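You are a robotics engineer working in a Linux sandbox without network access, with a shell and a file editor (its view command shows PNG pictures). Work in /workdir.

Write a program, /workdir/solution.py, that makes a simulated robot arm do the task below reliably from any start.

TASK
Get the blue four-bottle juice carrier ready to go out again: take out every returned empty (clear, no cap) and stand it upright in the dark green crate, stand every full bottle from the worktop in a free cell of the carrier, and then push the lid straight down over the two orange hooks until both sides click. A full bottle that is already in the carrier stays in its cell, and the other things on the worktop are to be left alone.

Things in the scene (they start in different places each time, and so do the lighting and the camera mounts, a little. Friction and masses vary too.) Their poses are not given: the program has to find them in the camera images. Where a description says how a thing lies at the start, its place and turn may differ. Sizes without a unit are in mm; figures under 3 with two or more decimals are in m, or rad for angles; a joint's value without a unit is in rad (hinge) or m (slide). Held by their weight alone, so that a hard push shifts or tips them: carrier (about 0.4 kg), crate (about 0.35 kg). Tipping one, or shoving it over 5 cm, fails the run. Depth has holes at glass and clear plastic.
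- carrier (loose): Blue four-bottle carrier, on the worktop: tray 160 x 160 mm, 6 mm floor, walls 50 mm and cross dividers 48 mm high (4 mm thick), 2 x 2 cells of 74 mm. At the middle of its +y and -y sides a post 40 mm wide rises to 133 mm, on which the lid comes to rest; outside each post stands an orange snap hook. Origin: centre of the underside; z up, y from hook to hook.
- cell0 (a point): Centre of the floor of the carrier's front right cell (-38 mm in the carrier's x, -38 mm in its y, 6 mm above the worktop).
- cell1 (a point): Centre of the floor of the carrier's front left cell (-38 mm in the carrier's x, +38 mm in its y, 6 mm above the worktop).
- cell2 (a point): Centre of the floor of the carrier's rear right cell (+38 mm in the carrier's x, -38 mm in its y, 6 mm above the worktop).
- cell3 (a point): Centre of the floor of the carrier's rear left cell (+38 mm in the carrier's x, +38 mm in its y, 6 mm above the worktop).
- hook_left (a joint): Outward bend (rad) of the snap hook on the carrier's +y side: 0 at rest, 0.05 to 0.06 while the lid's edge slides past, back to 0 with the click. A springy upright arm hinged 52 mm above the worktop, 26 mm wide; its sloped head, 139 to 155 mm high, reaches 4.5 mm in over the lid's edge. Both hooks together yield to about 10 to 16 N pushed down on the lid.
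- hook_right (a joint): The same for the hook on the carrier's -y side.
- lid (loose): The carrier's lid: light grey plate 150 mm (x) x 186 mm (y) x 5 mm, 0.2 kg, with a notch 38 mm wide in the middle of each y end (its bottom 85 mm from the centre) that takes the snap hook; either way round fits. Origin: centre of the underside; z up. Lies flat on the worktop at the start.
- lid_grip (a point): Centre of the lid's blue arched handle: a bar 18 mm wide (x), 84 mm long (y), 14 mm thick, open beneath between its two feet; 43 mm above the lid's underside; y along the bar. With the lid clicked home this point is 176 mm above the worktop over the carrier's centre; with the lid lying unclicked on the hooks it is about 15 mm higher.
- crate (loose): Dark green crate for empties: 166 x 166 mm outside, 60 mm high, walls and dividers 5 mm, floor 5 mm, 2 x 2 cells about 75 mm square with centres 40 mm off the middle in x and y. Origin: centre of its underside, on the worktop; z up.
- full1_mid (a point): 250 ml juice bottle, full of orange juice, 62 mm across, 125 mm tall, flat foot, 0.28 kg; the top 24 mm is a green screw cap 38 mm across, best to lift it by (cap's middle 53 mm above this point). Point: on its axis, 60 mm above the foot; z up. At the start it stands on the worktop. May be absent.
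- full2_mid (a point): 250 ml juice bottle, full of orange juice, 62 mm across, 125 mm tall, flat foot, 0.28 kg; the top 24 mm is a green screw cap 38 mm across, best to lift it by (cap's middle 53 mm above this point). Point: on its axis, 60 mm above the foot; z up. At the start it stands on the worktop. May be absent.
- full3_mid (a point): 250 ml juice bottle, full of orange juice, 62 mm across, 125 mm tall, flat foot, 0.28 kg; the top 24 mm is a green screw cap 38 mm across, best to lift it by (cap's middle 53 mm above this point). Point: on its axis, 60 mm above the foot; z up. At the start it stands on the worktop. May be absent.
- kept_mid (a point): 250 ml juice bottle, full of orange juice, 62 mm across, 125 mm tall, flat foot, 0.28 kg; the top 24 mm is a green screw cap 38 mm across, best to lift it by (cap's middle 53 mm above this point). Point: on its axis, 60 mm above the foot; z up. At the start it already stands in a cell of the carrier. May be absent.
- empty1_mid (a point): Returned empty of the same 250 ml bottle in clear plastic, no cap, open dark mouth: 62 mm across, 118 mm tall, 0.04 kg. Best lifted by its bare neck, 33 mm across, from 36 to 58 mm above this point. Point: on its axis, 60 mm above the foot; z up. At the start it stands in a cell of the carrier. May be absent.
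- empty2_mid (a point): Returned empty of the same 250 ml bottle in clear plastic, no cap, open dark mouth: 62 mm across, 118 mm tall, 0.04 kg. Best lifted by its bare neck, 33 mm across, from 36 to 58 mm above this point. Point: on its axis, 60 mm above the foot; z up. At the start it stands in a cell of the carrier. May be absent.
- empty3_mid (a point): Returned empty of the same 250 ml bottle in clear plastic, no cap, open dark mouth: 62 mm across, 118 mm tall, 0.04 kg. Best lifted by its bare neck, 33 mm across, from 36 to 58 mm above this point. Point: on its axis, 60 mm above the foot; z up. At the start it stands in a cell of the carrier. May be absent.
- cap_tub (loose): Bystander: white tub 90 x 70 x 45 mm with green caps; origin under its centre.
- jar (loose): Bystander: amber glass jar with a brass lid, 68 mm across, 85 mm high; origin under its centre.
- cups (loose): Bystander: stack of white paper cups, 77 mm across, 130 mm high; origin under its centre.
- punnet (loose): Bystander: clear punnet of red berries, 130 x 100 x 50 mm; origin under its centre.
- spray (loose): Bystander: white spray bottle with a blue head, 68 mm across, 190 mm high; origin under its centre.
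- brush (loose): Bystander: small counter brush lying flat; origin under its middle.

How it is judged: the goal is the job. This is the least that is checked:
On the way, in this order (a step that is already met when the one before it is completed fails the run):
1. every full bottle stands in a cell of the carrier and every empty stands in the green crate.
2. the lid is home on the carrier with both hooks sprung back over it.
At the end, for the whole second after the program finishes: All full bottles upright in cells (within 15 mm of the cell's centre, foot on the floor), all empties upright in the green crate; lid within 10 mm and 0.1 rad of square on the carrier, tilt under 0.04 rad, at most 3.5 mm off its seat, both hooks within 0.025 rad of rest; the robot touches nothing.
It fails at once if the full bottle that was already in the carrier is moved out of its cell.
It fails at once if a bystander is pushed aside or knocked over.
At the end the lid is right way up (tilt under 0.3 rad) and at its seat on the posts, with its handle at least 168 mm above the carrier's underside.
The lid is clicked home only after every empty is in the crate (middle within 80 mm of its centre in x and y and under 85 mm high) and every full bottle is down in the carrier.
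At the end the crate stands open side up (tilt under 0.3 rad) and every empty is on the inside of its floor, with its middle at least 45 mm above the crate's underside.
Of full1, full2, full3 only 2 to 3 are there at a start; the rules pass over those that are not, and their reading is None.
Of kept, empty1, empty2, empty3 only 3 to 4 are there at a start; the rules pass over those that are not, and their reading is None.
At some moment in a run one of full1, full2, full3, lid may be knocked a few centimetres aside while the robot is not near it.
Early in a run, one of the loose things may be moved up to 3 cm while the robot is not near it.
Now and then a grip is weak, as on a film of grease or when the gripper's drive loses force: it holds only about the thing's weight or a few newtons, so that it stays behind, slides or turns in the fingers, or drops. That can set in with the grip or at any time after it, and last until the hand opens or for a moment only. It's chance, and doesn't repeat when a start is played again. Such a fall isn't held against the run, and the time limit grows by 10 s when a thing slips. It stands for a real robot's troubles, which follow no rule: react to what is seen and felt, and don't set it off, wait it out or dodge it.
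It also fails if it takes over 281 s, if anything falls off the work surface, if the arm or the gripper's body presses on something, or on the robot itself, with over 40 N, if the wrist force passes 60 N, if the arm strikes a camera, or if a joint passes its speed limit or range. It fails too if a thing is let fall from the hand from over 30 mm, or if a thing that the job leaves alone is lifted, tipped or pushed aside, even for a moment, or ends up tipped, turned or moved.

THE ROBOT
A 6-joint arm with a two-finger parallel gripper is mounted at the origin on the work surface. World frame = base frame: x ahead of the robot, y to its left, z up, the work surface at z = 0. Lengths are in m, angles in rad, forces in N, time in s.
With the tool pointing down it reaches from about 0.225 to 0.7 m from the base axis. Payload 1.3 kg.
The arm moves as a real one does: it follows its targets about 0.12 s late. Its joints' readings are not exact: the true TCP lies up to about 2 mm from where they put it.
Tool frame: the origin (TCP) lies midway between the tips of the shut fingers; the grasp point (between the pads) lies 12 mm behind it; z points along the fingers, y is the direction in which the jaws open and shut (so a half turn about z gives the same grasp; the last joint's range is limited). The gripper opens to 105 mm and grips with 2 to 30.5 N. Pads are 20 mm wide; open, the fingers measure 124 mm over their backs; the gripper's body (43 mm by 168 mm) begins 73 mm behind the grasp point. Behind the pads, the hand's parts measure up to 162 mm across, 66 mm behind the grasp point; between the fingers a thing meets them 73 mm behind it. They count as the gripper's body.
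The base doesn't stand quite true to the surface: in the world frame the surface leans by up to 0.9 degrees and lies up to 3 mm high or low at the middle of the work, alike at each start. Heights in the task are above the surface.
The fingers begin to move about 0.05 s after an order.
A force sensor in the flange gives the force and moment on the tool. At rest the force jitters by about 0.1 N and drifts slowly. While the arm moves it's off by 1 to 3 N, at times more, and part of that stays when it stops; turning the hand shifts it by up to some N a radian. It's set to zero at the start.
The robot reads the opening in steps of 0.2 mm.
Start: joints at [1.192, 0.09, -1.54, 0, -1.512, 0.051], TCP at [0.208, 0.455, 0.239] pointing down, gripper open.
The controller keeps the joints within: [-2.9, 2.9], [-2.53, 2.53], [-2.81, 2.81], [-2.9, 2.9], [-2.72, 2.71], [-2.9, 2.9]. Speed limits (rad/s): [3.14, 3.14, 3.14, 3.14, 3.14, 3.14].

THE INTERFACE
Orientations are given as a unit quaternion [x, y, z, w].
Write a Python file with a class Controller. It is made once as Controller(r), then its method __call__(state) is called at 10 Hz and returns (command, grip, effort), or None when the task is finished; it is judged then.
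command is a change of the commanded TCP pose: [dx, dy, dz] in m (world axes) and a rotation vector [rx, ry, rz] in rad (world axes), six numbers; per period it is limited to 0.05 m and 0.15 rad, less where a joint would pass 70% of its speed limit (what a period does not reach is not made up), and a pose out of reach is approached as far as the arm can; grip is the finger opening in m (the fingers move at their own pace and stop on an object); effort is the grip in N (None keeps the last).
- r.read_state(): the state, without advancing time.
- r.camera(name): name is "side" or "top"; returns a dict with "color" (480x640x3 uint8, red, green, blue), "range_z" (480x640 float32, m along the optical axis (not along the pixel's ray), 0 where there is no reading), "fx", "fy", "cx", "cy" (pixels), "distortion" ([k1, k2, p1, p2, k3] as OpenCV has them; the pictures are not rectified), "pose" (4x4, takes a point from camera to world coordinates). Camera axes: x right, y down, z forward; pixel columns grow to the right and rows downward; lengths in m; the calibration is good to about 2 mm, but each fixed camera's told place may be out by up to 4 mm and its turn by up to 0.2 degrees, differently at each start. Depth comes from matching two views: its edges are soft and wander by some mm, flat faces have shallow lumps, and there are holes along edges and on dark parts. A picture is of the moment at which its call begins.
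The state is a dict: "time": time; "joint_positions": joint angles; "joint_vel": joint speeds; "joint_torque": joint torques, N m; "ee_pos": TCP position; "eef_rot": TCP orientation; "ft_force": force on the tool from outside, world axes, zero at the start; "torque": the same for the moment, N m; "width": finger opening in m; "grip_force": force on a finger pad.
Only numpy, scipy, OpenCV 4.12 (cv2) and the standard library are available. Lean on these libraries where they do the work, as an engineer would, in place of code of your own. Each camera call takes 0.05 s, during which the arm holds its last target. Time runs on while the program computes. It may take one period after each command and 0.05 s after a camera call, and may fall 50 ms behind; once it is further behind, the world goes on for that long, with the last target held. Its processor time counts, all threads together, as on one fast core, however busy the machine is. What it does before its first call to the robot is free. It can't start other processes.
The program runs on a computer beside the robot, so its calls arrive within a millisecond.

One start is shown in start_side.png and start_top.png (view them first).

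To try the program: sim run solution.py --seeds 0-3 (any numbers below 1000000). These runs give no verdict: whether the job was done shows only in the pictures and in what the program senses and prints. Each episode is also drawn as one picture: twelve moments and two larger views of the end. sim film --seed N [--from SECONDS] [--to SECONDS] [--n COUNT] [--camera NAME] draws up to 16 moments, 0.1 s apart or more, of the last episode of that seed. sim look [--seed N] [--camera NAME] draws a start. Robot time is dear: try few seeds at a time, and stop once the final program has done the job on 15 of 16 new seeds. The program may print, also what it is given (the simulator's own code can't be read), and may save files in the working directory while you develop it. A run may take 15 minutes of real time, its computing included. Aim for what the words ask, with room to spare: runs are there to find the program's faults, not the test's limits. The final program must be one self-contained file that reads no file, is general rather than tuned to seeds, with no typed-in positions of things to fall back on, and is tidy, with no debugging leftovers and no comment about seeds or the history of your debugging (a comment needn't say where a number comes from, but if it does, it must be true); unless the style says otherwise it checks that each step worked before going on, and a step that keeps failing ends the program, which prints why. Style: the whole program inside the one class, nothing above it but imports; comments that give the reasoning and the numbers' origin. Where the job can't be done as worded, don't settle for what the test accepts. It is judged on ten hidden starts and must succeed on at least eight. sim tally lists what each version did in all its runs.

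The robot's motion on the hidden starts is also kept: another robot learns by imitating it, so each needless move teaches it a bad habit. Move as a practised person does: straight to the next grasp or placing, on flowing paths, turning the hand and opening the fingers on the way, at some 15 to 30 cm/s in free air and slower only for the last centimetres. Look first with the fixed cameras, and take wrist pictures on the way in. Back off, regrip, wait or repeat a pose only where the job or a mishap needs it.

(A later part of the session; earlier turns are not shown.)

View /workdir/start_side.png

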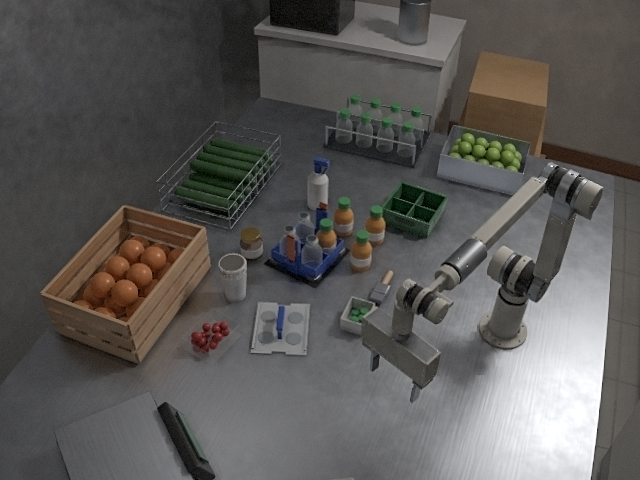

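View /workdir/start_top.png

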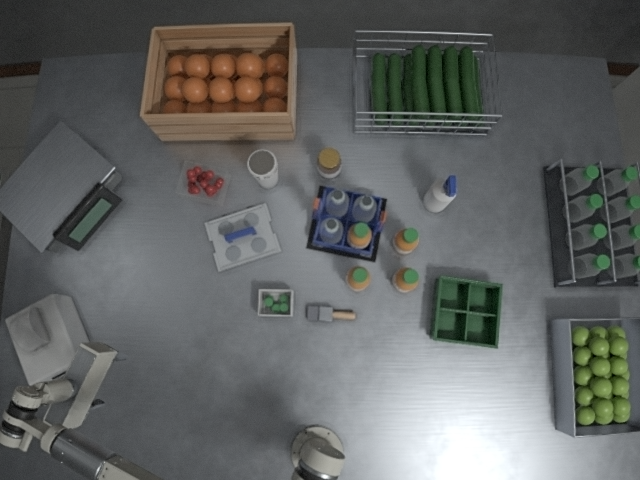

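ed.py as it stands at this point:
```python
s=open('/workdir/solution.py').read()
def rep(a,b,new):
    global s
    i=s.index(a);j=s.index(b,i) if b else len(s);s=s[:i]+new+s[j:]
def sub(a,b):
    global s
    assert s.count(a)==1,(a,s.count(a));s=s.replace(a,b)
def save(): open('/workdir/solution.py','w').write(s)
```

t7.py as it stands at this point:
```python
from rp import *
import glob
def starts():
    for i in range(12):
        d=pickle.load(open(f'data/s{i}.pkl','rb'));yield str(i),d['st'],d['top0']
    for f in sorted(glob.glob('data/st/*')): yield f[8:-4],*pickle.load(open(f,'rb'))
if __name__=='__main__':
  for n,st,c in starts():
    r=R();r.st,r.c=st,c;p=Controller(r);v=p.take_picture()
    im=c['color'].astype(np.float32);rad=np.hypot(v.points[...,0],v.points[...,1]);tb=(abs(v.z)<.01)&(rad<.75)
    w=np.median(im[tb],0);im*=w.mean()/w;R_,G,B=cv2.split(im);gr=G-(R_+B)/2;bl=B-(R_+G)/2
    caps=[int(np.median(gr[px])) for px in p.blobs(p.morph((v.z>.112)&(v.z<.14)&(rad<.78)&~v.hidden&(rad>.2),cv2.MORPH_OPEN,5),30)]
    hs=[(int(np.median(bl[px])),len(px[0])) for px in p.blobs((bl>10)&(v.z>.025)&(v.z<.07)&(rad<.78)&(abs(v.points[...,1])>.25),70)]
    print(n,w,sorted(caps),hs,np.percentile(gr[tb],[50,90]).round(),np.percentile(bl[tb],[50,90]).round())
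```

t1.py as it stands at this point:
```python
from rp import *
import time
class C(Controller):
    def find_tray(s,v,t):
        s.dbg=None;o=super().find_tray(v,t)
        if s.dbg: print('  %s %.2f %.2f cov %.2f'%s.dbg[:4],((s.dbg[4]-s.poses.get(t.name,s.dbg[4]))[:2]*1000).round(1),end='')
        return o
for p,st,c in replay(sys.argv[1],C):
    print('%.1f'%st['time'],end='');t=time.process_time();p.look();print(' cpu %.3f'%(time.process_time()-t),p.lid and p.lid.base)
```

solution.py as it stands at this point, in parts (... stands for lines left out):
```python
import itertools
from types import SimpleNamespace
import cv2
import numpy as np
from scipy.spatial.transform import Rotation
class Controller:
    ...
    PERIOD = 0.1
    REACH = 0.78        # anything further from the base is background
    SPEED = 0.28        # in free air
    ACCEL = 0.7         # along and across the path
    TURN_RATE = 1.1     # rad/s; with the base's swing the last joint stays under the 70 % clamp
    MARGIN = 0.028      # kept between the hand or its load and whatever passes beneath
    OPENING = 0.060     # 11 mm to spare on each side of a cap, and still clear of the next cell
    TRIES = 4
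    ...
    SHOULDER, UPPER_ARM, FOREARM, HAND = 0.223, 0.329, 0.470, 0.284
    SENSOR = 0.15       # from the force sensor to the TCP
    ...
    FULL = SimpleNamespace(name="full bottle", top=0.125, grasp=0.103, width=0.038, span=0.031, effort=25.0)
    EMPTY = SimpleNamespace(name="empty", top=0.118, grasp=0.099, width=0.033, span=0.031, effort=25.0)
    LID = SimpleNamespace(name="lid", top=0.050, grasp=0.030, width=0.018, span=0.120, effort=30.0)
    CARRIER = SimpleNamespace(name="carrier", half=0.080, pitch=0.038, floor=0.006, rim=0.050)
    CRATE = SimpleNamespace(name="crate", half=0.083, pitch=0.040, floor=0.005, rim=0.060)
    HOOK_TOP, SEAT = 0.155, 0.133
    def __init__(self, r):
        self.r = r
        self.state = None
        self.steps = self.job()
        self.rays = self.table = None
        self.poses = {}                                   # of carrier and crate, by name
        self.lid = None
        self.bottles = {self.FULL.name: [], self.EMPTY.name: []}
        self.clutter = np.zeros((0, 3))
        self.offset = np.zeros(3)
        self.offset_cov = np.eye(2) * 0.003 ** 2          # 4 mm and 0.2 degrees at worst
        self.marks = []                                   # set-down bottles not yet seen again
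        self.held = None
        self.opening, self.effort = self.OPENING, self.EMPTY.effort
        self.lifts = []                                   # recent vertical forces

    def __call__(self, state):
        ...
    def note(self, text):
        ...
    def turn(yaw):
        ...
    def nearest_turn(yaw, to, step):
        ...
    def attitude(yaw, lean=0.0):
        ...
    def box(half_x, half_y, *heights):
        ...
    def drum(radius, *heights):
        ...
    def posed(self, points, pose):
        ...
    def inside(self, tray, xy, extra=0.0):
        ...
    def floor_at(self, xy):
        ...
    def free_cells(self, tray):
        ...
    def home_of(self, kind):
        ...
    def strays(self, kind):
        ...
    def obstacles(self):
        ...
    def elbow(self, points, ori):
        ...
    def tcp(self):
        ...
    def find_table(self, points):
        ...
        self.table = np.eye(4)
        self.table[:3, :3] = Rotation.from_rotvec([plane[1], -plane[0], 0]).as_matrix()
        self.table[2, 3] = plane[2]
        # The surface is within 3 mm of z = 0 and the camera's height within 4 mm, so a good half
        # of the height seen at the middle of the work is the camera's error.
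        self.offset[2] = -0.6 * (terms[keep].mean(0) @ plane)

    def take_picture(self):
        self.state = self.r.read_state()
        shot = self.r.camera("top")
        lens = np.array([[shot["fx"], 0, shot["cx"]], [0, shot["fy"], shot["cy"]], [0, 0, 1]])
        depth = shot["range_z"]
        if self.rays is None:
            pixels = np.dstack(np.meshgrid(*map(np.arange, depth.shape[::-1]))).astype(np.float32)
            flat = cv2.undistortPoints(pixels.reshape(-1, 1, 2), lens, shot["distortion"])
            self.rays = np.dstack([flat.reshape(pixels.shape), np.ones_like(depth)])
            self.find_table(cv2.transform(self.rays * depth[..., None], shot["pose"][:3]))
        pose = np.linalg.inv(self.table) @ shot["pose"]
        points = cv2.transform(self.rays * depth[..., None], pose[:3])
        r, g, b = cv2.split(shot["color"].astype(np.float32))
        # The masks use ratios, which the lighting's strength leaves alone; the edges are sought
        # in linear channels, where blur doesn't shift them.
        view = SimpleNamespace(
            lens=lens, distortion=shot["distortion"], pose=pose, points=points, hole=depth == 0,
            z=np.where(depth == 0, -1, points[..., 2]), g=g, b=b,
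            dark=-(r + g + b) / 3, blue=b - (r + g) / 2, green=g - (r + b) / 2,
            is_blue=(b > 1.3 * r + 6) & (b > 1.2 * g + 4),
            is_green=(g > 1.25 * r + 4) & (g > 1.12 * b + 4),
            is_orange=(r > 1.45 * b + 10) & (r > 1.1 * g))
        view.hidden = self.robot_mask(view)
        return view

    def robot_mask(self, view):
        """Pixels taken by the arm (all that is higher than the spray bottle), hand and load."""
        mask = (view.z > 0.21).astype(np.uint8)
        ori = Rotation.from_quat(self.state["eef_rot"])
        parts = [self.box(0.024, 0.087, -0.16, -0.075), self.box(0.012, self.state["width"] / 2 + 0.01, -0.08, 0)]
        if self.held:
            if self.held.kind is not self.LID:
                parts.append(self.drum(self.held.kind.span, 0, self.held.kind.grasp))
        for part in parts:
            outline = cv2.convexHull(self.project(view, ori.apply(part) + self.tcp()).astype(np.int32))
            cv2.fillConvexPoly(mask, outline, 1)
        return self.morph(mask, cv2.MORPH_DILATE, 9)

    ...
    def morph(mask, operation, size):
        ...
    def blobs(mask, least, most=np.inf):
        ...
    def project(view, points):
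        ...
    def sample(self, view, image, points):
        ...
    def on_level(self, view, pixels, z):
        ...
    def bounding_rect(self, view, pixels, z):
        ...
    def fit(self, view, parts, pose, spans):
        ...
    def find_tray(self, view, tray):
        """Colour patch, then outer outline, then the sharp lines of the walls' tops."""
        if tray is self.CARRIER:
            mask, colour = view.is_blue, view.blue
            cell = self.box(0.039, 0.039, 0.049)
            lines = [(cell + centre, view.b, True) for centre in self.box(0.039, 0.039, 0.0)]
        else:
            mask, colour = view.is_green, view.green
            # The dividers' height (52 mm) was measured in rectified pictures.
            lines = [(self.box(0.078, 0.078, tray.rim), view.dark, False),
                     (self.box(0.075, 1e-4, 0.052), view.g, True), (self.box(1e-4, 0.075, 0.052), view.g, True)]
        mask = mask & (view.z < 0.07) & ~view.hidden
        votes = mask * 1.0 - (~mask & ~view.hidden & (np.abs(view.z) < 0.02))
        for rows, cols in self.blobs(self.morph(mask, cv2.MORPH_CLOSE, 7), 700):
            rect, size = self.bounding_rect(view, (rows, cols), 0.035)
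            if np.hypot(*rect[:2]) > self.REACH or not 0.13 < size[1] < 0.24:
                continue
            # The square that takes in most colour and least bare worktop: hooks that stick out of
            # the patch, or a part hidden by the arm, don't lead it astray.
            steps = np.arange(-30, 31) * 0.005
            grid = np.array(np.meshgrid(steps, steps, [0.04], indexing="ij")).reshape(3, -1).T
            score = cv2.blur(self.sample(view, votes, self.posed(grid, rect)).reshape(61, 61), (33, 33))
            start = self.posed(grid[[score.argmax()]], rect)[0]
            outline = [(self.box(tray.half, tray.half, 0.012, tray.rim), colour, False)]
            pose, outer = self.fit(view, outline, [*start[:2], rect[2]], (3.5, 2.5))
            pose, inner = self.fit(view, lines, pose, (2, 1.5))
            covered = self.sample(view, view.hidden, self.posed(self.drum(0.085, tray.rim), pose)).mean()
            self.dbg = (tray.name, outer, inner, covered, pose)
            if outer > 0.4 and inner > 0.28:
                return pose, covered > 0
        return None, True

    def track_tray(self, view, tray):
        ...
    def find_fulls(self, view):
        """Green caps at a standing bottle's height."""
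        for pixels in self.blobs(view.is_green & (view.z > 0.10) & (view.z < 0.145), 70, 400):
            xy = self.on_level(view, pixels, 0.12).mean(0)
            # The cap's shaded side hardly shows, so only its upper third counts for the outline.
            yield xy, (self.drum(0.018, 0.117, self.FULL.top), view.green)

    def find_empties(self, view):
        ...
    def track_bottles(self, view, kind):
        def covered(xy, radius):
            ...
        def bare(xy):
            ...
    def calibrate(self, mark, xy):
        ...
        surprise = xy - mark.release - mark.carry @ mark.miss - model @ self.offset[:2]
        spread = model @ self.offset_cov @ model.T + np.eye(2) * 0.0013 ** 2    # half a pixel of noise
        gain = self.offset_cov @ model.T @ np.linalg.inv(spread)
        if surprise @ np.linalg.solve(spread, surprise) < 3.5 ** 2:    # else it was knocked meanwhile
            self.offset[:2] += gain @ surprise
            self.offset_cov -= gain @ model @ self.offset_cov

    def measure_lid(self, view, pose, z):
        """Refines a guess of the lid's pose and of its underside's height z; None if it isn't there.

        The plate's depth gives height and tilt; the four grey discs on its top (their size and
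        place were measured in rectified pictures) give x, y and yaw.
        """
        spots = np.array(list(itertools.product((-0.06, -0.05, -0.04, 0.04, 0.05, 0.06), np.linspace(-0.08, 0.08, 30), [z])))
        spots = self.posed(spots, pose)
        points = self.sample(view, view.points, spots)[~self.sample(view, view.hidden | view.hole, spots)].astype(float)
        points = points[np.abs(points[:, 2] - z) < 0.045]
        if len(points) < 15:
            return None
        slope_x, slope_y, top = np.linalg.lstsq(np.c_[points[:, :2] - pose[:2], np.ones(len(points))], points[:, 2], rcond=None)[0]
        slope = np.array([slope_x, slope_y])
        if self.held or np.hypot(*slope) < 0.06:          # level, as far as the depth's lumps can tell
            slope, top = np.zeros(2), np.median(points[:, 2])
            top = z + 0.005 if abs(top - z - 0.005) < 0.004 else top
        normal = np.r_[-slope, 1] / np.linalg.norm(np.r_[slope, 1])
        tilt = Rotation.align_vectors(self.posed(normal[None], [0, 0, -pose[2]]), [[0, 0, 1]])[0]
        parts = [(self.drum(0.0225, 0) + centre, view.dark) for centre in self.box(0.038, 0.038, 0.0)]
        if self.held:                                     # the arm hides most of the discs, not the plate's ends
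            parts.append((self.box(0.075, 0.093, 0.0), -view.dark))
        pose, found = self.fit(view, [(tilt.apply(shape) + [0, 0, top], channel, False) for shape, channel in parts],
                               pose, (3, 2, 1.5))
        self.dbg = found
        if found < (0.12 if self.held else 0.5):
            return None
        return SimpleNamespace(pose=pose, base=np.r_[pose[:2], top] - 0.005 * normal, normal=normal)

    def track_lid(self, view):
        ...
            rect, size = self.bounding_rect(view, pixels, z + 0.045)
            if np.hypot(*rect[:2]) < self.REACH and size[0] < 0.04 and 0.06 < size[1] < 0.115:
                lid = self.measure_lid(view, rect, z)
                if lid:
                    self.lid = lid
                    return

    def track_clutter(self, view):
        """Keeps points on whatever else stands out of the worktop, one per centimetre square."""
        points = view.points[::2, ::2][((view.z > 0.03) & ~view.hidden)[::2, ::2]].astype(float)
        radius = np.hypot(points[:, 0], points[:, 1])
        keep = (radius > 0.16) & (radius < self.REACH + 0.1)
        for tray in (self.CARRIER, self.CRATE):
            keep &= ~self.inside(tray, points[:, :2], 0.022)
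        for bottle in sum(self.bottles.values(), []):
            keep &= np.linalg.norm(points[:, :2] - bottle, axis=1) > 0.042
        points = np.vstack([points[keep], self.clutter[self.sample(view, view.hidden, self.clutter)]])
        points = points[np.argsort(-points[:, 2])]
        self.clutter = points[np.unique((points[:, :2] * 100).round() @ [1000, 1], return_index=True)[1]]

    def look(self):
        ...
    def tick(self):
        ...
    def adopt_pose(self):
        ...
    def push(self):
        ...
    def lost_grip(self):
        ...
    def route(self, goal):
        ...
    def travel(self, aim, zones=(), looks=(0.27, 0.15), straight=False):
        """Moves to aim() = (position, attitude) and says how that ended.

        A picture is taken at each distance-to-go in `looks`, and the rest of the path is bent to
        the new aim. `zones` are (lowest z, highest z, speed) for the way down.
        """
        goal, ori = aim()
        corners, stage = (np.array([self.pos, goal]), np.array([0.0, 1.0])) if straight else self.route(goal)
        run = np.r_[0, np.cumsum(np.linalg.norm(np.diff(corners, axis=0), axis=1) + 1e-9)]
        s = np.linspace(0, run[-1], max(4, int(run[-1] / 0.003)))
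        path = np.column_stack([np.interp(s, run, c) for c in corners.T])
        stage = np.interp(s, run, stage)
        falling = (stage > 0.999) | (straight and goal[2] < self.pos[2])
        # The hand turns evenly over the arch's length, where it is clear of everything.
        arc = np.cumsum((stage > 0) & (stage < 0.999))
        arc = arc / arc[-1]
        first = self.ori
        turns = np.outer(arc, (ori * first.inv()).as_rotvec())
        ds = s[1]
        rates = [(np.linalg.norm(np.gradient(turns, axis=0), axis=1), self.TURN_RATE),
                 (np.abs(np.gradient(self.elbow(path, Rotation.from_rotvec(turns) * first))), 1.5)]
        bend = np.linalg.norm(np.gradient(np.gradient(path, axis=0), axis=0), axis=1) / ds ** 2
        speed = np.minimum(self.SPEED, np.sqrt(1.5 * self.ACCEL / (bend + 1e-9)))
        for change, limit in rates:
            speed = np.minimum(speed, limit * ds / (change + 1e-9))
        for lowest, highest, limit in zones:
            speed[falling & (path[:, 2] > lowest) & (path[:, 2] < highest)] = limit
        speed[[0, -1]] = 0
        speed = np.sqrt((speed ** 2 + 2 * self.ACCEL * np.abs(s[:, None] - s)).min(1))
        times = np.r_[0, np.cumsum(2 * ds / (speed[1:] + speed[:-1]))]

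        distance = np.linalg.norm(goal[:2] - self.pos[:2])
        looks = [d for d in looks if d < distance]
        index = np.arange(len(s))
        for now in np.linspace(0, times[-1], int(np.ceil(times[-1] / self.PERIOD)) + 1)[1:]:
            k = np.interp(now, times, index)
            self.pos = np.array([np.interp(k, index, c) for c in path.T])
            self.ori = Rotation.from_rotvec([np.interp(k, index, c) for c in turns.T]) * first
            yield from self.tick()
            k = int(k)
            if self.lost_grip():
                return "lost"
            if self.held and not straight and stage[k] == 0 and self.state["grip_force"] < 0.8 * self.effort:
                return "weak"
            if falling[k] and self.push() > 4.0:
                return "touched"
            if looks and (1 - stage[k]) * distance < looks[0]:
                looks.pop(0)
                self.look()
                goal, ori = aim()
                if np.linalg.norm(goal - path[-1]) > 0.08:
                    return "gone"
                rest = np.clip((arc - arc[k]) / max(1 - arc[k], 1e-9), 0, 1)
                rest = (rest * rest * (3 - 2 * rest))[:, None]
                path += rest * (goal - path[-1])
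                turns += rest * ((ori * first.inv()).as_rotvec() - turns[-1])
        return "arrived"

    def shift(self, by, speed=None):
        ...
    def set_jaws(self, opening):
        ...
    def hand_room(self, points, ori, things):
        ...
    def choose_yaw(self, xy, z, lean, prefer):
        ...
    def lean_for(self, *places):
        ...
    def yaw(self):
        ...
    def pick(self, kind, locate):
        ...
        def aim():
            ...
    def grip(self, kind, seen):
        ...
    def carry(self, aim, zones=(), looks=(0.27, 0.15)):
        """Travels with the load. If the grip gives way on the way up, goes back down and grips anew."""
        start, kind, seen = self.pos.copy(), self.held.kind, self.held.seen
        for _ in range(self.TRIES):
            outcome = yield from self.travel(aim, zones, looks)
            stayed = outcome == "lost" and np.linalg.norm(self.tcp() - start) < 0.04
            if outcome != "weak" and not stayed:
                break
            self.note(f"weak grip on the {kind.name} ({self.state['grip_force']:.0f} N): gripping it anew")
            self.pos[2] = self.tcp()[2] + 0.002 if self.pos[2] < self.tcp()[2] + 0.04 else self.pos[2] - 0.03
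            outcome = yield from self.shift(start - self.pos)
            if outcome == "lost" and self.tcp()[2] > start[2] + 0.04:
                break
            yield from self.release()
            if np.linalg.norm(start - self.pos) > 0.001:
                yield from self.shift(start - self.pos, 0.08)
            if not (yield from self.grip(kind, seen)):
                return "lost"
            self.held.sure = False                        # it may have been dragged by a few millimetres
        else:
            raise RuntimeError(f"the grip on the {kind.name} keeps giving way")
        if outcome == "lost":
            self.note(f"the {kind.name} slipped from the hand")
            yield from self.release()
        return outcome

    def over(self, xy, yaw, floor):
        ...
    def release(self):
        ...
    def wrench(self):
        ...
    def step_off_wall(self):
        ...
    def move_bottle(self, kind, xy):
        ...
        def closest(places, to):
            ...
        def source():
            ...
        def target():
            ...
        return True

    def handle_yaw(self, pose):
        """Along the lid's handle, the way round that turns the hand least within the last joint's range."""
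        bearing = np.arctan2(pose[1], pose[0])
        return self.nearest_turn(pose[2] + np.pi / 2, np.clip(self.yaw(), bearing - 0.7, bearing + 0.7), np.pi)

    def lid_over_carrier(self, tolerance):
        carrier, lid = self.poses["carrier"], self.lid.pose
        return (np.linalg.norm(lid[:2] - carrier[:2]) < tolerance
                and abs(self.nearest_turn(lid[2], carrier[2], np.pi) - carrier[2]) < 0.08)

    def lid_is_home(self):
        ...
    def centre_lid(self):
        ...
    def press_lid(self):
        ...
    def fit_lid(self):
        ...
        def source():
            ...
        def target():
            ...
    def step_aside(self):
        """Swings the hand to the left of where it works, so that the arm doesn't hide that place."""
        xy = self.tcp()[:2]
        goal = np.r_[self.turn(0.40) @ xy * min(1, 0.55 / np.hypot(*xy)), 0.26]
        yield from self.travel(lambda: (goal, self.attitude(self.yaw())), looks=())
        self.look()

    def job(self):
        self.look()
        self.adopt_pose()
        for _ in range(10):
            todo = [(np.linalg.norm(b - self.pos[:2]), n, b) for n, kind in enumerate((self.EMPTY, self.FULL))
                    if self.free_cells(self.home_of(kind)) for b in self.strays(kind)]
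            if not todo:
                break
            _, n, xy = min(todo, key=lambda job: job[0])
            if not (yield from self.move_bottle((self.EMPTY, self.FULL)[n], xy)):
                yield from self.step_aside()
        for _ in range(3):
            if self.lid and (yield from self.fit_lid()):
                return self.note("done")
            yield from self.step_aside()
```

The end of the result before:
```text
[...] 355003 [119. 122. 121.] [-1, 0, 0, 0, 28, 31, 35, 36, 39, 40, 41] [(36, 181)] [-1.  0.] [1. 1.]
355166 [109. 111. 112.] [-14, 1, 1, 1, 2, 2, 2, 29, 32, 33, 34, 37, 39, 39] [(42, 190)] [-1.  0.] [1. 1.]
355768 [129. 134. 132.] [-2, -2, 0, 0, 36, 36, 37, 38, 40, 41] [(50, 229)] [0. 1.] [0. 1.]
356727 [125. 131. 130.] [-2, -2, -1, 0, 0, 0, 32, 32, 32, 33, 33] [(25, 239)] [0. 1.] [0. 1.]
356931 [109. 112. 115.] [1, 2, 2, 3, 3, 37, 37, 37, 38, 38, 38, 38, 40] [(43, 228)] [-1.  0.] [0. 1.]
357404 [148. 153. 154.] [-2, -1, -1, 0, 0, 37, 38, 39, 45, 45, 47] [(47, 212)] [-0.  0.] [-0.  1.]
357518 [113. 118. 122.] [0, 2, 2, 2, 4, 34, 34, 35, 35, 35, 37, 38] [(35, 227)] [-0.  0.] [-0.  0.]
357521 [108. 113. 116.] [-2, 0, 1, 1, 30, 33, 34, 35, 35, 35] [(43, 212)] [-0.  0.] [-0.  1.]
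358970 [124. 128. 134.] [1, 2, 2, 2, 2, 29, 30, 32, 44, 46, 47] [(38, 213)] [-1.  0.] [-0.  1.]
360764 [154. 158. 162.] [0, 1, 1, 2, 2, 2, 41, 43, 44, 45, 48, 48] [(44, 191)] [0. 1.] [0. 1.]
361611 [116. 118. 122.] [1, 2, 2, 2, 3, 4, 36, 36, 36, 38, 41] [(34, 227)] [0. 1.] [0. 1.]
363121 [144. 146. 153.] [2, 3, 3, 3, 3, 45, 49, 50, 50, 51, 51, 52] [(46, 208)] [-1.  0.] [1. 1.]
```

```bash
cd /workdir; python3 - <<'E'
from ed import *
rep('''        r, g, b = cv2.split(''','''    def robot_mask''','''        z = np.where(depth == 0, -1, points[..., 2])
        if self.white is None:                            # the worktop is grey
            self.white = np.median(shot["color"][::4, ::4][np.abs(z[::4, ::4]) < 0.01], axis=0)
        r, g, b = cv2.split(cv2.transform(shot["color"].astype(np.float32), np.diag(self.white.mean() / self.white)))
        # Glare adds white, which spoils ratios of the colours but leaves their differences.
        view = SimpleNamespace(
            lens=lens, distortion=shot["distortion"], pose=pose, points=points, hole=depth == 0, z=z, g=g, b=b,
            dark=(r + g + b) / -3, blue=b - (r + g) / 2, green=g - (r + b) / 2,
            is_blue=0.95 * b > np.maximum(r, g) + 4, is_green=0.95 * g > np.maximum(r, b) + 4,
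            is_orange=(r > b + 25) & (r > g + 10))
        view.hidden = self.robot_mask(view, load)
        return view

''')
sub("def take_picture(self):","def take_picture(self, load=True):")
sub("def robot_mask(self, view):","def robot_mask(self, view, load):")
sub("""        if self.held:
            if self.held.kind is not self.LID:
                parts.append(self.drum(self.held.kind.span, 0, self.held.kind.grasp))""","""        if self.held and load:
            parts.append(self.box(0.093, 0.075, self.held.hang) if self.held.kind is self.LID
                         else self.drum(self.held.kind.span, 0, self.held.hang))""")
sub("self.rays = self.table = None","self.rays = self.table = self.white = None")
rep('''            pose, inner = self.fit(view, lines''','''            covered = ''','''            # A shaded outer wall can leave the outline a pixel or two out along the line of sight.
            sight = np.r_[pose[:2] - view.pose[:2, 3], 0] * 0.012
            starts = [pose, pose - sight, pose + sight] if tray is self.CRATE else [pose]
            pose, inner = max((self.fit(view, lines, s, (1.5, 1.5)) for s in starts), key=lambda f: f[1])
''')
sub("""            # The cap's shaded side hardly shows, so only its upper third counts for the outline.
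            yield xy, (self.drum(0.018, 0.117, self.FULL.top), view.green)""","""            if self.sample(view, view.is_orange, self.posed(self.drum(0.026, 0.085), xy)).mean() > 0.3:
                # The cap's shaded side hardly shows, so only its upper third counts for the outline.
                yield xy, (self.drum(0.018, 0.117, self.FULL.top), view.green)""")
sub("Green caps at a standing bottle's height.","Green caps at a standing bottle's height, with orange juice round them.")
rep('    def measure_lid','    def track_clutter','''    def plate_points(self, view, pose, z):
        """What the camera sees on both sides of the handle of a lid at that pose and height."""
        spots = np.array(np.meshgrid([-0.06, -0.05, -0.04, 0.04, 0.05, 0.06], np.linspace(-0.07, 0.07, 25), z))
        spots = self.posed(spots.reshape(3, -1).T, pose)
        spots = spots[~self.sample(view, view.hidden, spots)]
        grey = ~self.sample(view, view.hole | view.is_blue | view.is_green, spots)
        return self.sample(view, view.points, spots)[grey].astype(float), len(spots)

    def lid_discs(self):
        """The four grey discs on the lid's top, as measured in rectified pictures."""
        return [self.drum(0.0225, 0) + centre for centre in self.box(0.038, 0.038, 0.0)]

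    def track_lid(self, view):
        """The handle is a blue bar 45 mm over a flat grey plate, on the worktop or on top of things."""
        for pixels in self.blobs(view.is_blue & (view.z > 0.025) & ~view.hidden, 70, 700):
            top = np.percentile(view.z[pixels], 70) - 0.042
            bar = tuple(i[view.z[pixels] > top + 0.02] for i in pixels)      # without its feet
            pose, size = self.bounding_rect(view, bar, top + 0.042)
            if np.hypot(*pose[:2]) > self.REACH or size[0] > 0.04 or not 0.068 < size[1] < 0.11:
                continue
            points, visible = self.plate_points(view, pose, top)
            if len(points) < max(50, 0.85 * visible):
                continue
            terms = np.c_[points[:, :2] - pose[:2], np.ones(len(points))]
            plane = np.linalg.lstsq(terms, points[:, 2], rcond=None)[0]
            if np.std(points[:, 2] - terms @ plane) > 0.006 or abs(plane[2] - top) > 0.012:
                continue
            top, slope = plane[2], plane[:2]
            if np.hypot(*slope) < 0.06:                   # level, as far as the depth's lumps can tell
                top, slope = (0.005 if top < 0.011 else top), np.zeros(2)
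            normal = np.r_[-slope, 1] / np.linalg.norm(np.r_[slope, 1])
            pose[:2] = self.bounding_rect(view, bar, top + 0.042)[0][:2] - 0.042 * normal[:2]
            tilt = Rotation.align_vectors(self.posed(normal[None], [0, 0, -pose[2]]), [[0, 0, 1]])[0]
            # The discs are sharper than the handle, unless glare has wiped them out.
            fine, found = self.fit(view, [(tilt.apply(disc) + [0, 0, top], view.dark, False) for disc in self.lid_discs()],
                                   pose, (3, 2, 1.5))
            self.dbg = (found, fine - pose)
            pose = fine if found > 0.55 else pose
            self.lid = SimpleNamespace(pose=pose, base=np.r_[pose[:2], top] - 0.005 * normal, normal=normal)
            return

''')
rep('    def lid_over_carrier','    def job(','''    def lid_lies(self, height):
        """Whether the lid lies level on the carrier with its underside below `height`.

        It is at 133 mm when home and at 148 on both hooks; with one side clicked it is 0.09 rad askew.
        """
        return (self.lid is not None and self.inside(self.CARRIER, self.lid.pose[:2], -0.05)
                and self.lid.normal[2] == 1 and self.SEAT - 0.008 < self.lid.base[2] < height)

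    def centre_lid(self):
        """The camera sees the held lid beside the hand; set against the carrier, its own error drops out."""
        view = self.take_picture(load=False)
        carrier = self.poses["carrier"]
        guess = np.r_[carrier[:2] + (self.tcp() - self.pos)[:2], self.yaw() + np.pi / 2]
        top = self.tcp()[2] - self.held.hang + 0.005
        points, _ = self.plate_points(view, guess, top)
        slid = top - np.median(points[:, 2]) if len(points) > 15 else 0.0
        if 0.005 < slid < 0.02:
            self.held.hang, top = self.held.hang + slid, top - slid
        # The arm hides most of the discs, but not the ends of the plate.
        parts = [(disc + [0, 0, top], view.dark, False) for disc in self.lid_discs()]
        pose, found = self.fit(view, parts + [(self.box(0.075, 0.093, top), -view.dark, False)], guess, (3, 2, 1.5))
        self.note(f"DEV centre {((guess - pose) * 1000).round(1)} {found:.2f} {slid:.4f}")
        if found > 0.15:
            self.pos[:2] += np.clip((guess - pose)[:2], -0.008, 0.008)

    def press_lid(self, wary):
        """Down until the force is well over the 16 N to which the hooks yield.

        On the hooks' slopes 4.5 N is not reached until the lid is below 147 mm. Any earlier, it
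        is on a hook's top, and if `wary` the push ends there with False, before the other side
        can click. Should the pads slide down the handle, the fingertips go on to push on the plate.
        """
        free = np.median(self.lifts[-4:]) if wary else self.state["ft_force"][2]
        while (load := self.state["ft_force"][2] - free) < 22 and self.tcp()[2] > self.SEAT - 0.005:
            if wary and load > 4.5 and self.tcp()[2] - self.held.hang > 0.1495:
                self.pos[2] = self.tcp()[2] + 0.003
                return False
            self.pos[2] -= 0.0025
            yield from self.tick()
        self.note(f"DEV pressed {self.tcp()[2] - self.held.hang:.4f}")
        self.pos[2] = self.tcp()[2]
        yield from self.tick()
        return True

    def fit_lid(self):
        """Takes the lid to the carrier and presses it on; True if the camera then finds it home."""
        lid, yaw = self.lid, self.handle_yaw(self.lid.pose)

        def source():
            tilt = Rotation.align_vectors([self.lid.normal], [[0, 0, 1]])[0]
            return self.lid.base, tilt * self.attitude(self.nearest_turn(self.lid.pose[2] + np.pi / 2, yaw, np.pi))

        def target():
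            carrier = self.poses["carrier"]
            along = self.nearest_turn(carrier[2] + np.pi / 2, yaw, np.pi)
            return self.over(carrier[:2], along, self.HOOK_TOP + 0.006), self.attitude(along)

        on_hooks = self.lid_lies(0.152)
        if not (yield from self.pick(self.LID, source)):
            return False
        if not on_hooks and not self.bottles_done():      # the looks on the way found one out of place
            yield from self.release()
            return False
        self.lid = None
        if on_hooks:
            yield from self.press_lid(wary=False)
        else:
            blind = lid.base[2] > 0.1                     # the lid has been hiding the carrier
            if blind and lid.normal[2] < 1:
                # The low side may be under its hook, which reaches 4.5 mm in: slide it out first.
                along = self.ori.apply([1, 0, 0])
                yield from self.shift(0.008 * np.sign(along[2]) * along, 0.03)
            for attempt in range(3):
                if blind:
                    if (yield from self.carry(self.aside(), looks=())) != "arrived":
                        return False
                    self.look()
                yaw = self.handle_yaw(self.poses["carrier"])
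                if (yield from self.carry(target, looks=(0.27, 0.18))) == "lost":
                    return False
                self.centre_lid()
                if (yield from self.press_lid(wary=attempt < 2)):
                    break
                self.note("the lid met the top of a hook; has the carrier moved?")
                blind = True
        # Until it is seen again the lid is taken to be under the hand, so that the fingers clear it.
        self.lid = SimpleNamespace(pose=self.poses["carrier"], normal=np.array([0, 0, 1]),
                                   base=np.r_[self.poses["carrier"][:2], self.HOOK_TOP])
        yield from self.release()
        yield from self.step_aside()
        self.note(f"DEV lid {((self.lid.pose - self.poses['carrier']) * 1000).round(1)} {self.lid.base[2]:.4f} {self.lid.normal}")
        return self.lid_lies(self.SEAT + 0.0055)

    def aside(self):
        """An aim beside where the hand is, from which the arm doesn't hide that place.

        The wrist's motors stick out to the left, so a swing to the right has to be wider.
        """
        xy = self.tcp()[:2]
        swing = 0.42 if np.arctan2(xy[1], xy[0]) < 0.55 else -0.65
        goal = np.r_[self.turn(swing) @ xy * np.clip(np.hypot(*xy), 0.45, 0.55) / np.hypot(*xy), 0.26]
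        ori = self.attitude(self.yaw() + swing / 2)
        return lambda: (goal, ori)

    def step_aside(self):
        yield from self.travel(self.aside(), looks=())
        self.look()

    def bottles_done(self):
        return all(not self.strays(kind) and len(self.bottles[kind.name]) >= self.counts[kind.name]
                   for kind in (self.FULL, self.EMPTY))

''')
rep('    def job(',None,'''    def job(self):
        for _ in range(self.TRIES):
            self.look()
            self.adopt_pose()
            if self.lid:
                break
            yield from self.tick()
        else:
            raise RuntimeError("can't find the carrier, the crate and the lid")
        self.counts = {name: len(places) for name, places in self.bottles.items()}

        failures = 0
        while not self.lid_lies(self.SEAT + 0.0055):
            todo = [(kind, xy) for kind in (self.EMPTY, self.FULL) if self.free_cells(self.home_of(kind))
                    for xy in self.strays(kind)]
            if todo:
                # The nearest first, so that the way back from the crate brings a full bottle along.
                kind, xy = min(todo, key=lambda job: np.linalg.norm(job[1] - self.pos[:2]))
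                step, worked = f"moving the {kind.name}", (yield from self.move_bottle(kind, xy))
            elif not self.bottles_done():
                step, worked = "finding a place for every bottle", False
            elif self.lid is None:
                step, worked = "finding the lid", False
            else:
                step, worked = "fitting the lid", (yield from self.fit_lid())
            failures = 0 if worked else failures + 1
            if failures > self.TRIES:
                raise RuntimeError(f"{step} keeps failing")
            if not worked:
                yield from self.step_aside()
        self.note("the bottles are in place and the lid is home")
''')
sub("        self.lid = None\n        self.bottles","        self.lid = self.counts = None\n        self.bottles")
sub('''            if falling[k] and self.push() > 4.0:''','''            if self.held and not falling[k] and self.push() < -9.0:       # three times a full bottle's weight
                return "snagged"
            if falling[k] and self.push() > 4.0:''')
sub('''            if outcome != "weak" and not stayed:
                break
''','''            if outcome == "snagged":
                self.note(f"the {kind.name} is caught on something")
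                yield from self.shift(start - self.pos, 0.08)
                yield from self.release()
                return "lost"
            if outcome != "weak" and not stayed:
                break
''')
save()
E
cat > t8.py <<'E'
from t7 import *
import time
class C(Controller):
    def find_tray(s,v,t):
        s.dbg=None;o=super().find_tray(v,t)
        print('  %s %.2f %.2f'%s.dbg[:3] if s.dbg else 'NONE',end='')
        return o
ims=[]
for n,st,c in starts():
    r=R();r.st,r.c=st,c;p=C(r);print(n,end='');v=p.look()
    C0=p.poses['carrier'];kept=sum(p.inside(p.CARRIER,b) for b in p.bottles['full bottle']);ne=len(p.bottles['empty'])
    print(' C',C0,'kept',kept,'empt',ne,'full',len(p.strays(p.FULL)),'lid',p.lid and (p.lid.base,round(p.dbg[0],2),(p.dbg[1]*1000).round(0)),'' if 3<=kept+ne<=4 and 2<=len(p.strays(p.FULL))<=3 and p.lid else 'BAD')
E
python3 t8.py; python3 t1.py 343082 | grep -o 'crate.*\] cpu'|tr '\n' ' ';echo;  python3 t1.py 334797 | grep -o 'crate.*\] cpu'|tr '\n' ' '
```

```text
0  carrier 0.77 0.54  crate 0.82 0.95 C [0.561 0.136 2.9  ] kept 1 empt 2 full 2 lid (array([0.456, 0.459, 0.   ]), np.float64(0.81), array([  2.,   2., -36.])) 
1  carrier 0.66 0.50  crate 0.83 0.91 C [0.615 0.031 0.225] kept 1 empt 3 full 3 lid (array([0.521, 0.425, 0.   ]), np.float64(0.93), array([ 3.,  2., 40.])) 
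2  carrier 0.75 0.64  crate 0.92 0.96 C [0.58  0.018 2.936] kept 0 empt 3 full 3 lid (array([0.517, 0.358, 0.   ]), np.float64(0.99), array([ 2.,  3., 35.])) 
3  carrier 0.75 0.58  crate 0.87 0.97 C [0.566 0.012 0.036] kept 1 empt 2 full 3 lid (array([0.478, 0.344, 0.   ]), np.float64(0.9), array([ -0.,   1., -12.])) 
4  carrier 0.66 0.64  crate 0.99 0.96 C [ 0.634 -0.014  2.925] kept 1 empt 2 full 2 lid (array([0.586, 0.36 , 0.   ]), np.float64(0.91), array([ 4.,  2., 45.])) 
5  carrier 0.74 0.52  crate 0.54 0.76 C [ 0.58  -0.074  3.025] kept 1 empt 2 full 2 lid (array([ 0.37 , -0.265,  0.   ]), np.float64(0.92), array([ -1.,  -1., -39.])) 
6  carrier 0.88 0.64  crate 0.77 0.81 C [0.558 0.052 3.079] kept 1 empt 2 full 3 lid (array([ 0.424, -0.417,  0.   ]), np.float64(0.84), array([  3.,  -4., -41.])) 
7  carrier 0.84 0.70  crate 0.53 0.94 C [0.475 0.109 3.006] kept 0 empt 3 full 3 lid (array([0.378, 0.453, 0.   ]), np.float64(0.99), array([-0.,  4., 36.])) 
8  carrier 0.67 0.53  crate 0.98 0.94 C [ 0.67  -0.02   0.138] kept 1 empt 2 full 2 lid (array([ 0.51 , -0.262,  0.   ]), np.float64(0.93), array([ 3., -1., 31.])) 
9  carrier 0.62 0.53  crate 0.73 0.90 C [0.655 0.042 0.142] kept 1 empt 3 full 3 lid (array([ 0.51 , -0.372,  0.   ]), np.float64(0.91), array([ -0.,  -3., -50.])) 
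10  carrier 0.67 0.62  crate 0.66 0.94 C [0.493 0.078 2.962] kept 1 empt 3 full 2 lid (array([0.528, 0.34 , 0.   ]), np.float64(0.88), array([ 3.,  3., 16.])) 
11  carrier 0.79 0.62  crate 0.92 0.96 C [0.572 0.065 2.899] kept 1 empt 2 full 3 lid (array([ 0.422, -0.398,  0.   ]), np.float64(0.85), array([ 2., -4., 24.])) 
322401  carrier 0.79 0.56  crate 0.92 0.94 C [0.561 0.09  0.171] kept 1 empt 2 full 3 lid (array([ 0.442, -0.446,  0.   ]), np.float64(0.83), array([-0., -5., 80.])) 
328325  carrier 0.82 0.67  crate 0.72 0.86 C [ 0.486 -0.038  0.072] kept 1 empt 3 full 3 lid (array([ 0.489, -0.477,  0.   ]), np.float64(0.92), array([ 0., -3., -8.])) 
328734  carrier 0.78 0.55  crate 0.80 0.96 C [0.526 0.15  2.918] kept 1 empt 3 full 3 lid (array([ 0.58 , -0.328,  0.   ]), np.float64(0.85), array([ 1., -2., 62.])) 
330057  carrier 0.81 0.58  crate 0.73 0.98 C [0.579 0.048 2.997] kept 1 empt 3 full 3 lid (array([ 0.512, -0.357,  0.   ]), np.float64(0.93), array([ 0., -2., -6.])) 
330324  carrier 0.62 0.57  crate 0.88 0.98 C [0.6   0.037 0.093] kept 1 empt 2 full 2 lid (array([0.494, 0.344, 0.   ]), np.float64(0.91), array([  1.,   1., -43.])) 
330547  carrier 0.69 0.48  crate 0.73 0.52 C [ 0.565 -0.084  3.067] kept 1 empt 3 full 2 lid (array([0.532, 0.282, 0.   ]), np.float64(0.85), array([ 2.,  3., 26.])) 
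331549  carrier 0.53 0.55  crate 0.97 0.92 C [0.68  0.019 0.065] kept 1 empt 2 full 3 lid (array([ 0.425, -0.406,  0.   ]), np.float64(0.9), array([ -0.,  -4., -18.])) 
331782  carrier 0.83 0.60  crate 0.87 0.87 C [0.543 0.09  0.152] kept 1 empt 2 full 3 lid (array([ 0.55 , -0.348,  0.   ]), np.float64(0.9), array([ 3., -3., 40.])) 
332535  carrier 0.63 0.51  crate 0.87 0.95 C [0.66  0.099 3.044] kept 1 empt 3 full 2 lid (array([0.464, 0.477, 0.   ]), np.float64(0.89), array([  1.,   2., -24.])) 
333110  carrier 0.84 0.62  crate 0.97 0.78 C [0.489 0.048 3.073] kept 1 empt 3 full 3 lid (array([ 0.595, -0.378,  0.   ]), np.float64(0.87), array([ 1., -1., 22.])) 
333178  carrier 0.80 0.56  crate 0.70 0.58 C [ 0.572 -0.076  0.097] kept 1 empt 2 full 3 lid (array([0.499, 0.289, 0.   ]), np.float64(0.96), array([ -0.,   4., -60.])) 
333256  carrier 0.81 0.62  crate 0.90 0.95 C [0.497 0.054 3.126] kept 1 empt 3 full 3 lid (array([0.428, 0.35 , 0.   ]), np.float64(0.92), array([   1.,    1., -115.])) 
333366  carrier 0.62 0.64  crate 0.99 0.92 C [0.59  0.029 0.1  ] kept 1 empt 2 full 2 lid (array([ 0.4  , -0.461,  0.   ]), np.float64(0.97), array([  1.,  -2., -47.])) 
334243  carrier 0.69 0.58  crate 0.88 0.90 C [0.598 0.028 3.057] kept 1 empt 2 full 3 lid (array([ 0.493, -0.372,  0.   ]), np.float64(0.96), array([ 1., -3., 40.])) 
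334797  carrier 0.79 0.52  crate 0.79 0.67 C [0.546 0.027 3.059] kept 1 empt 3 full 3 lid (array([0.584, 0.327, 0.   ]), np.float64(0.9), array([3., 2., 2.])) 
334894  carrier 0.72 0.48  crate 0.94 0.94 C [0.559 0.044 0.082] kept 1 empt 3 full 2 lid (array([ 0.505, -0.352,  0.   ]), np.float64(0.92), array([  1.,  -1., -19.])) 
335455  carrier 0.72 0.41  crate 0.70 0.97 C [0.58  0.032 0.06 ] kept 1 empt 3 full 2 lid (array([0.517, 0.324, 0.   ]), np.float64(0.88), array([-0.,  3., 39.])) 
337301  carrier 0.63 0.52  crate 0.87 0.94 C [0.642 0.067 0.047] kept 0 empt 3 full 3 lid (array([ 0.468, -0.457,  0.   ]), np.float64(0.91), array([ -2.,  -1., -57.])) 
338382  carrier 0.78 0.55  crate 0.65 0.81 C [0.527 0.155 3.005] kept 1 empt 2 full 3 lid (array([ 0.377, -0.268,  0.   ]), np.float64(0.88), array([ -0.,  -3., -72.])) 
339298  carrier 0.70 0.44  crate 0.86 0.83 C [0.627 0.044 3.034] kept 1 empt 2 full 3 lid (array([ 0.529, -0.477,  0.   ]), np.float64(0.91), array([ 1., -4.,  2.])) 
339405  carrier 0.78 0.53  crate 0.64 0.77 C [0.594 0.036 2.915] kept 1 empt 3 full 2 lid (array([ 0.507, -0.362,  0.   ]), np.float64(0.85), array([ -0.,   0., -51.])) 
340970  carrier 0.85 0.63  crate 0.83 0.66 C [0.524 0.083 0.101] kept 0 empt 3 full 2 lid (array([ 0.413, -0.4  ,  0.   ]), np.float64(0.97), array([ 2., -3., 19.])) 
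342513  carrier 0.75 0.62  crate 0.97 0.89 C [0.642 0.078 2.934] kept 0 empt 3 full 2 lid (array([ 0.541, -0.404,  0.   ]), np.float64(0.9), array([ 1., -0., 77.])) 
345398  carrier 0.84 0.59  crate 0.87 0.92 C [0.459 0.138 3.146] kept 1 empt 3 full 3 lid (array([0.386, 0.344, 0.   ]), np.float64(0.93), array([  1.,   4., -19.])) 
345428  carrier 0.72 0.58  crate 0.94 0.67 C [0.599 0.031 2.946] kept 1 empt 2 full 3 lid (array([0.517, 0.36 , 0.   ]), np.float64(0.89), array([ 2.,  6., 83.])) 
345838  carrier 0.64 0.62  crate 0.86 0.96 C [0.631 0.004 0.058] kept 1 empt 3 full 2 lid (array([0.543, 0.367, 0.   ]), np.float64(0.92), array([ 2.,  3., 39.])) 
347980  carrier 0.86 0.60  crate 0.76 0.59 C [0.519 0.061 3.046] kept 1 empt 2 full 2 lid (array([ 0.423, -0.443,  0.   ]), np.float64(0.95), array([-0., -2., 13.])) 
349448  carrier 0.82 0.59  crate 0.75 0.93 C [0.618 0.106 0.221] kept 1 empt 3 full 3 lid (array([ 0.432, -0.438,  0.   ]), np.float64(0.94), array([ 1., -4.,  0.])) 
349830  carrier 0.84 0.61  crate 0.98 0.81 C [0.502 0.058 3.029] kept 1 empt 3 full 3 lid (array([ 0.504, -0.444,  0.   ]), np.float64(0.96), array([  1.,  -5., -89.])) 
350845  carrier 0.78 0.53  crate 0.79 0.93 C [0.581 0.115 0.237] kept 0 empt 3 full 3 lid (array([0.438, 0.324, 0.   ]), np.float64(0.81), array([ 0., -0., 78.])) 
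351402  carrier 0.69 0.57  crate 0.64 0.92 C [0.569 0.02  3.089] kept 1 empt 2 full 2 lid (array([0.516, 0.346, 0.   ]), np.float64(0.91), array([  2.,   3., -19.])) 
353195  carrier 0.83 0.66  crate 0.52 0.93 C [0.516 0.115 0.217] kept 1 empt 3 full 2 lid (array([ 0.56 , -0.392,  0.   ]), np.float64(0.82), array([ 3., -2., 15.])) 
353338  carrier 0.85 0.68  crate 0.79 0.94 C [0.501 0.082 3.017] kept 0 empt 3 full 3 lid (array([0.51 , 0.415, 0.   ]), np.float64(0.88), array([ 3.,  1., -6.])) 
353410  carrier 0.80 0.68  crate 0.74 0.66 C [0.524 0.085 0.241] kept 1 empt 2 full 3 lid (array([0.414, 0.268, 0.   ]), np.float64(0.92), array([   2.,    1., -109.])) 
353880  carrier 0.67 0.54  crate 0.85 0.95 C [0.568 0.091 0.183] kept 1 empt 3 full 3 lid (array([ 0.399, -0.445,  0.   ]), np.float64(0.86), array([  1.,  -1., -19.])) 
354110  carrier 0.73 0.60  crate 0.84 0.99 C [ 0.601 -0.002  0.112] kept 1 empt 3 full 2 lid (array([0.512, 0.333, 0.   ]), np.float64(0.85), array([ 1., -1., 31.])) 
354355  carrier 0.72 0.50  crate 0.72 0.62 C [0.625 0.062 2.935] kept 1 empt 2 full 2 lid (array([ 0.536, -0.303,  0.   ]), np.float64(0.83), array([ -1.,  -2., -40.])) 
354735  carrier 0.71 0.59  crate 0.95 0.92 C [0.532 0.026 0.014] kept 1 empt 3 full 2 lid (array([ 0.594, -0.406,  0.   ]), np.float64(0.87), array([  4.,  -2., -93.])) 
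355003  carrier 0.71 0.46  crate 0.95 0.90 C [0.659 0.006 2.938] kept 1 empt 2 full 3 lid (array([ 0.543, -0.453,  0.   ]), np.float64(0.91), array([ 1., -4., 51.])) 
355166  carrier 0.78 0.55  crate 0.83 0.56 C [0.512 0.112 2.906] kept 1 empt 3 full 3 lid (array([0.502, 0.437, 0.   ]), np.float64(0.86), array([ 1.,  0., 31.])) 
355768  carrier 0.65 0.44  crate 0.64 0.53 C [0.643 0.076 2.944] kept 1 empt 2 full 2 lid (array([0.502, 0.378, 0.   ]), np.float64(0.89), array([-2., -1.,  9.])) 
356727  carrier 0.78 0.52  crate 0.99 0.85 C [0.599 0.093 3.013] kept 1 empt 3 full 2 lid (array([0.546, 0.424, 0.   ]), np.float64(0.85), array([ 1.,  2., 35.])) 
356931  carrier 0.74 0.62  crate 0.89 0.98 C [ 0.618 -0.007  0.171] kept 1 empt 2 full 3 lid (array([0.552, 0.283, 0.   ]), np.float64(0.84), array([ 2., -3.,  8.])) 
357404  carrier 0.81 0.76  crate 0.74 0.86 C [0.573 0.082 0.037] kept 1 empt 2 full 2 lid (array([ 0.455, -0.427,  0.   ]), np.float64(0.88), array([  0.,  -3., -93.])) 
357518  carrier 0.58 0.29  crate 0.78 0.95 C [0.644 0.091 2.993] kept 1 empt 3 full 3 lid (array([0.486, 0.323, 0.   ]), np.float64(0.84), array([-2.,  1., 40.])) 
357521  carrier 0.76 0.58  crate 0.58 0.86 C [0.665 0.099 3.003] kept 1 empt 2 full 3 lid (array([ 0.507, -0.438,  0.   ]), np.float64(0.99), array([ 4., -3., 44.])) 
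358970  carrier 0.82 0.58  crate 0.80 0.85 C [0.549 0.068 0.244] kept 1 empt 3 full 2 lid (array([0.455, 0.44 , 0.   ]), np.float64(0.95), array([-0.,  4., 39.])) 
360764  carrier 0.76 0.61  crate 0.68 0.87 C [0.638 0.123 0.102] kept 1 empt 3 full 2 lid (array([ 0.401, -0.384,  0.   ]), np.float64(0.89), array([  2.,  -4., -14.])) 
361611  carrier 0.77 0.46  crate 0.93 0.87 C [0.64  0.104 3.075] kept 0 empt 3 full 2 lid (array([ 0.437, -0.333,  0.   ]), np.float64(0.99), array([-1., -2., 45.])) 
363121  carrier 0.68 0.69  crate 0.64 0.66 C [ 0.517 -0.042  2.897] kept 1 empt 3 full 3 lid (array([0.611, 0.302, 0.   ]), np.float64(0.87), array([  0.,   2., -42.])) 
crate 0.85 0.59 cov 0.00 [0. 0.] cpu crate 0.86 0.60 cov 0.00 [ 0. -0.] cpu crate 0.86 0.59 cov 0.00 [-0.  0.] cpu crate 0.87 0.59 cov 0.00 [0. 0.] cpu crate 0.83 0.57 cov 0.00 [-0. -0.] cpu crate 0.80 0.57 cov 0.00 [ 0. -0.] cpu crate 0.85 0.57 cov 0.00 [0.  0.1] cpu crate 0.87 0.56 cov 0.00 [ 0. -0.] cpu crate 0.90 0.59 cov 0.00 [ 0. -0.] cpu crate 0.90 0.59 cov 0.00 [0. 0.] cpu crate 0.93 0.57 cov 0.00 [-0. -0.] cpu crate 0.88 0.57 cov 0.00 [0. 0.] cpu crate 0.64 0.60 cov 0.30 [ 0.1 -0.2] cpu crate 0.46 0.39 cov 0.50 [-0.2  0. ] cpu crate 0.87 0.55 cov 0.00 [-0.  0.] cpu crate 0.88 0.55 cov 0.00 [0.1 0.1] cpu crate 0.87 0.53 cov 0.00 [-0.1 -0.1] cpu crate 0.89 0.53 cov 0.00 [ 0. -0.] cpu crate 0.89 0.54 cov 0.00 [0. 0.] cpu crate 0.91 0.52 cov 0.00 [-0.  0.] cpu crate 0.93 0.53 cov 0.00 [-0.  0.] cpu crate 0.91 0.54 cov 0.00 [0.1 0.1] cpu crate 0.92 0.54 cov 0.00 [-0.  -0.1] cpu crate 0.84 0.53 cov 0.00 [-0.1  0. ] cpu crate 0.39 0.27 cov 0.60 [-0.3  0.1] cpu crate 0.67 0.50 cov 0.25 [ 0.1 -0.1] cpu crate 0.89 0.53 cov 0.00 [ 0.2 -0.2] cpu crate 0.90 0.56 cov 0.00 [0. 0.] cpu crate 0.92 0.56 cov 0.00 [0.1 0.3] cpu crate 0.91 0.55 cov 0.00 [-0.1 -0.3] cpu crate 0.90 0.57 cov 0.00 [0.1 0.2] cpu crate 0.91 0.55 cov 0.00 [-0.1 -0.2] cpu crate 0.91 0.54 cov 0.00 [0. 0.] cpu crate 0.91 0.55 cov 0.00 [-0.  -0.1]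 cpu crate 0.91 0.54 cov 0.00 [-0.  0.] cpu crate 0.92 0.55 cov 0.00 [-0.  0.] cpu crate 0.92 0.55 cov 0.00 [0. 0.] cpu crate 0.87 0.55 cov 0.00 [-0. -0.] cpu 
crate 0.78 0.67 cov 0.00 [0. 0.] cpu crate 0.77 0.66 cov 0.00 [-0. -0.] cpu crate 0.76 0.65 cov 0.00 [-0.  0.] cpu crate 0.74 0.64 cov 0.00 [ 0. -0.] cpu crate 0.77 0.65 cov 0.00 [ 0. -0.] cpu crate 0.74 0.66 cov 0.00 [0. 0.] cpu crate 0.78 0.62 cov 0.00 [0.  0.1] cpu crate 0.77 0.64 cov 0.00 [-0.   0.1] cpu crate 0.81 0.63 cov 0.00 [-0. -0.] cpu crate 0.78 0.62 cov 0.00 [-0.   0.1] cpu crate 0.77 0.64 cov 0.00 [ 0.1 -0.1] cpu crate 0.79 0.64 cov 0.00 [ 0.  -0.1] cpu crate 0.79 0.65 cov 0.00 [-0.   0.2] cpu crate 0.77 0.63 cov 0.00 [ 0.  -0.2] cpu crate 0.50 0.43 cov 0.40 [-0.1 -0.1] cpu crate 0.52 0.23 cov 0.45 [ 1. -7.] cpu crate 0.78 0.62 cov 0.00 [0.  0.1] cpu crate 0.75 0.62 cov 0.00 [ 0.  -0.1] cpu crate 0.79 0.61 cov 0.00 [-0.   0.1] cpu crate 0.78 0.62 cov 0.00 [0.  0.1] cpu crate 0.82 0.61 cov 0.00 [-0.  -0.1] cpu crate 0.79 0.61 cov 0.00 [-0.   0.1] cpu crate 0.40 0.22 cov 0.55 [ 1.1 -7.3] cpu crate 0.73 0.57 cov 0.00 [ 0.1 -0.1] cpu crate 0.75 0.57 cov 0.00 [-0.  0.] cpu crate 0.74 0.59 cov 0.00 [ 0.1 -0.1] cpu crate 0.74 0.58 cov 0.00 [-0.   0.1] cpu crate 0.75 0.59 cov 0.00 [-0. -0.] cpu crate 0.74 0.58 cov 0.00 [ 0. -0.] cpu crate 0.76 0.57 cov 0.00 [-0.   0.2] cpu crate 0.75 0.58 cov 0.00 [ 0.  -0.1] cpu crate 0.73 0.58 cov 0.00 [ 0.  -0.1] cpu crate 0.77 0.56 cov 0.00 [-0.   0.2] cpu crate 0.77 0.57 cov 0.00 [ 0.  -0.1] cpu
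```

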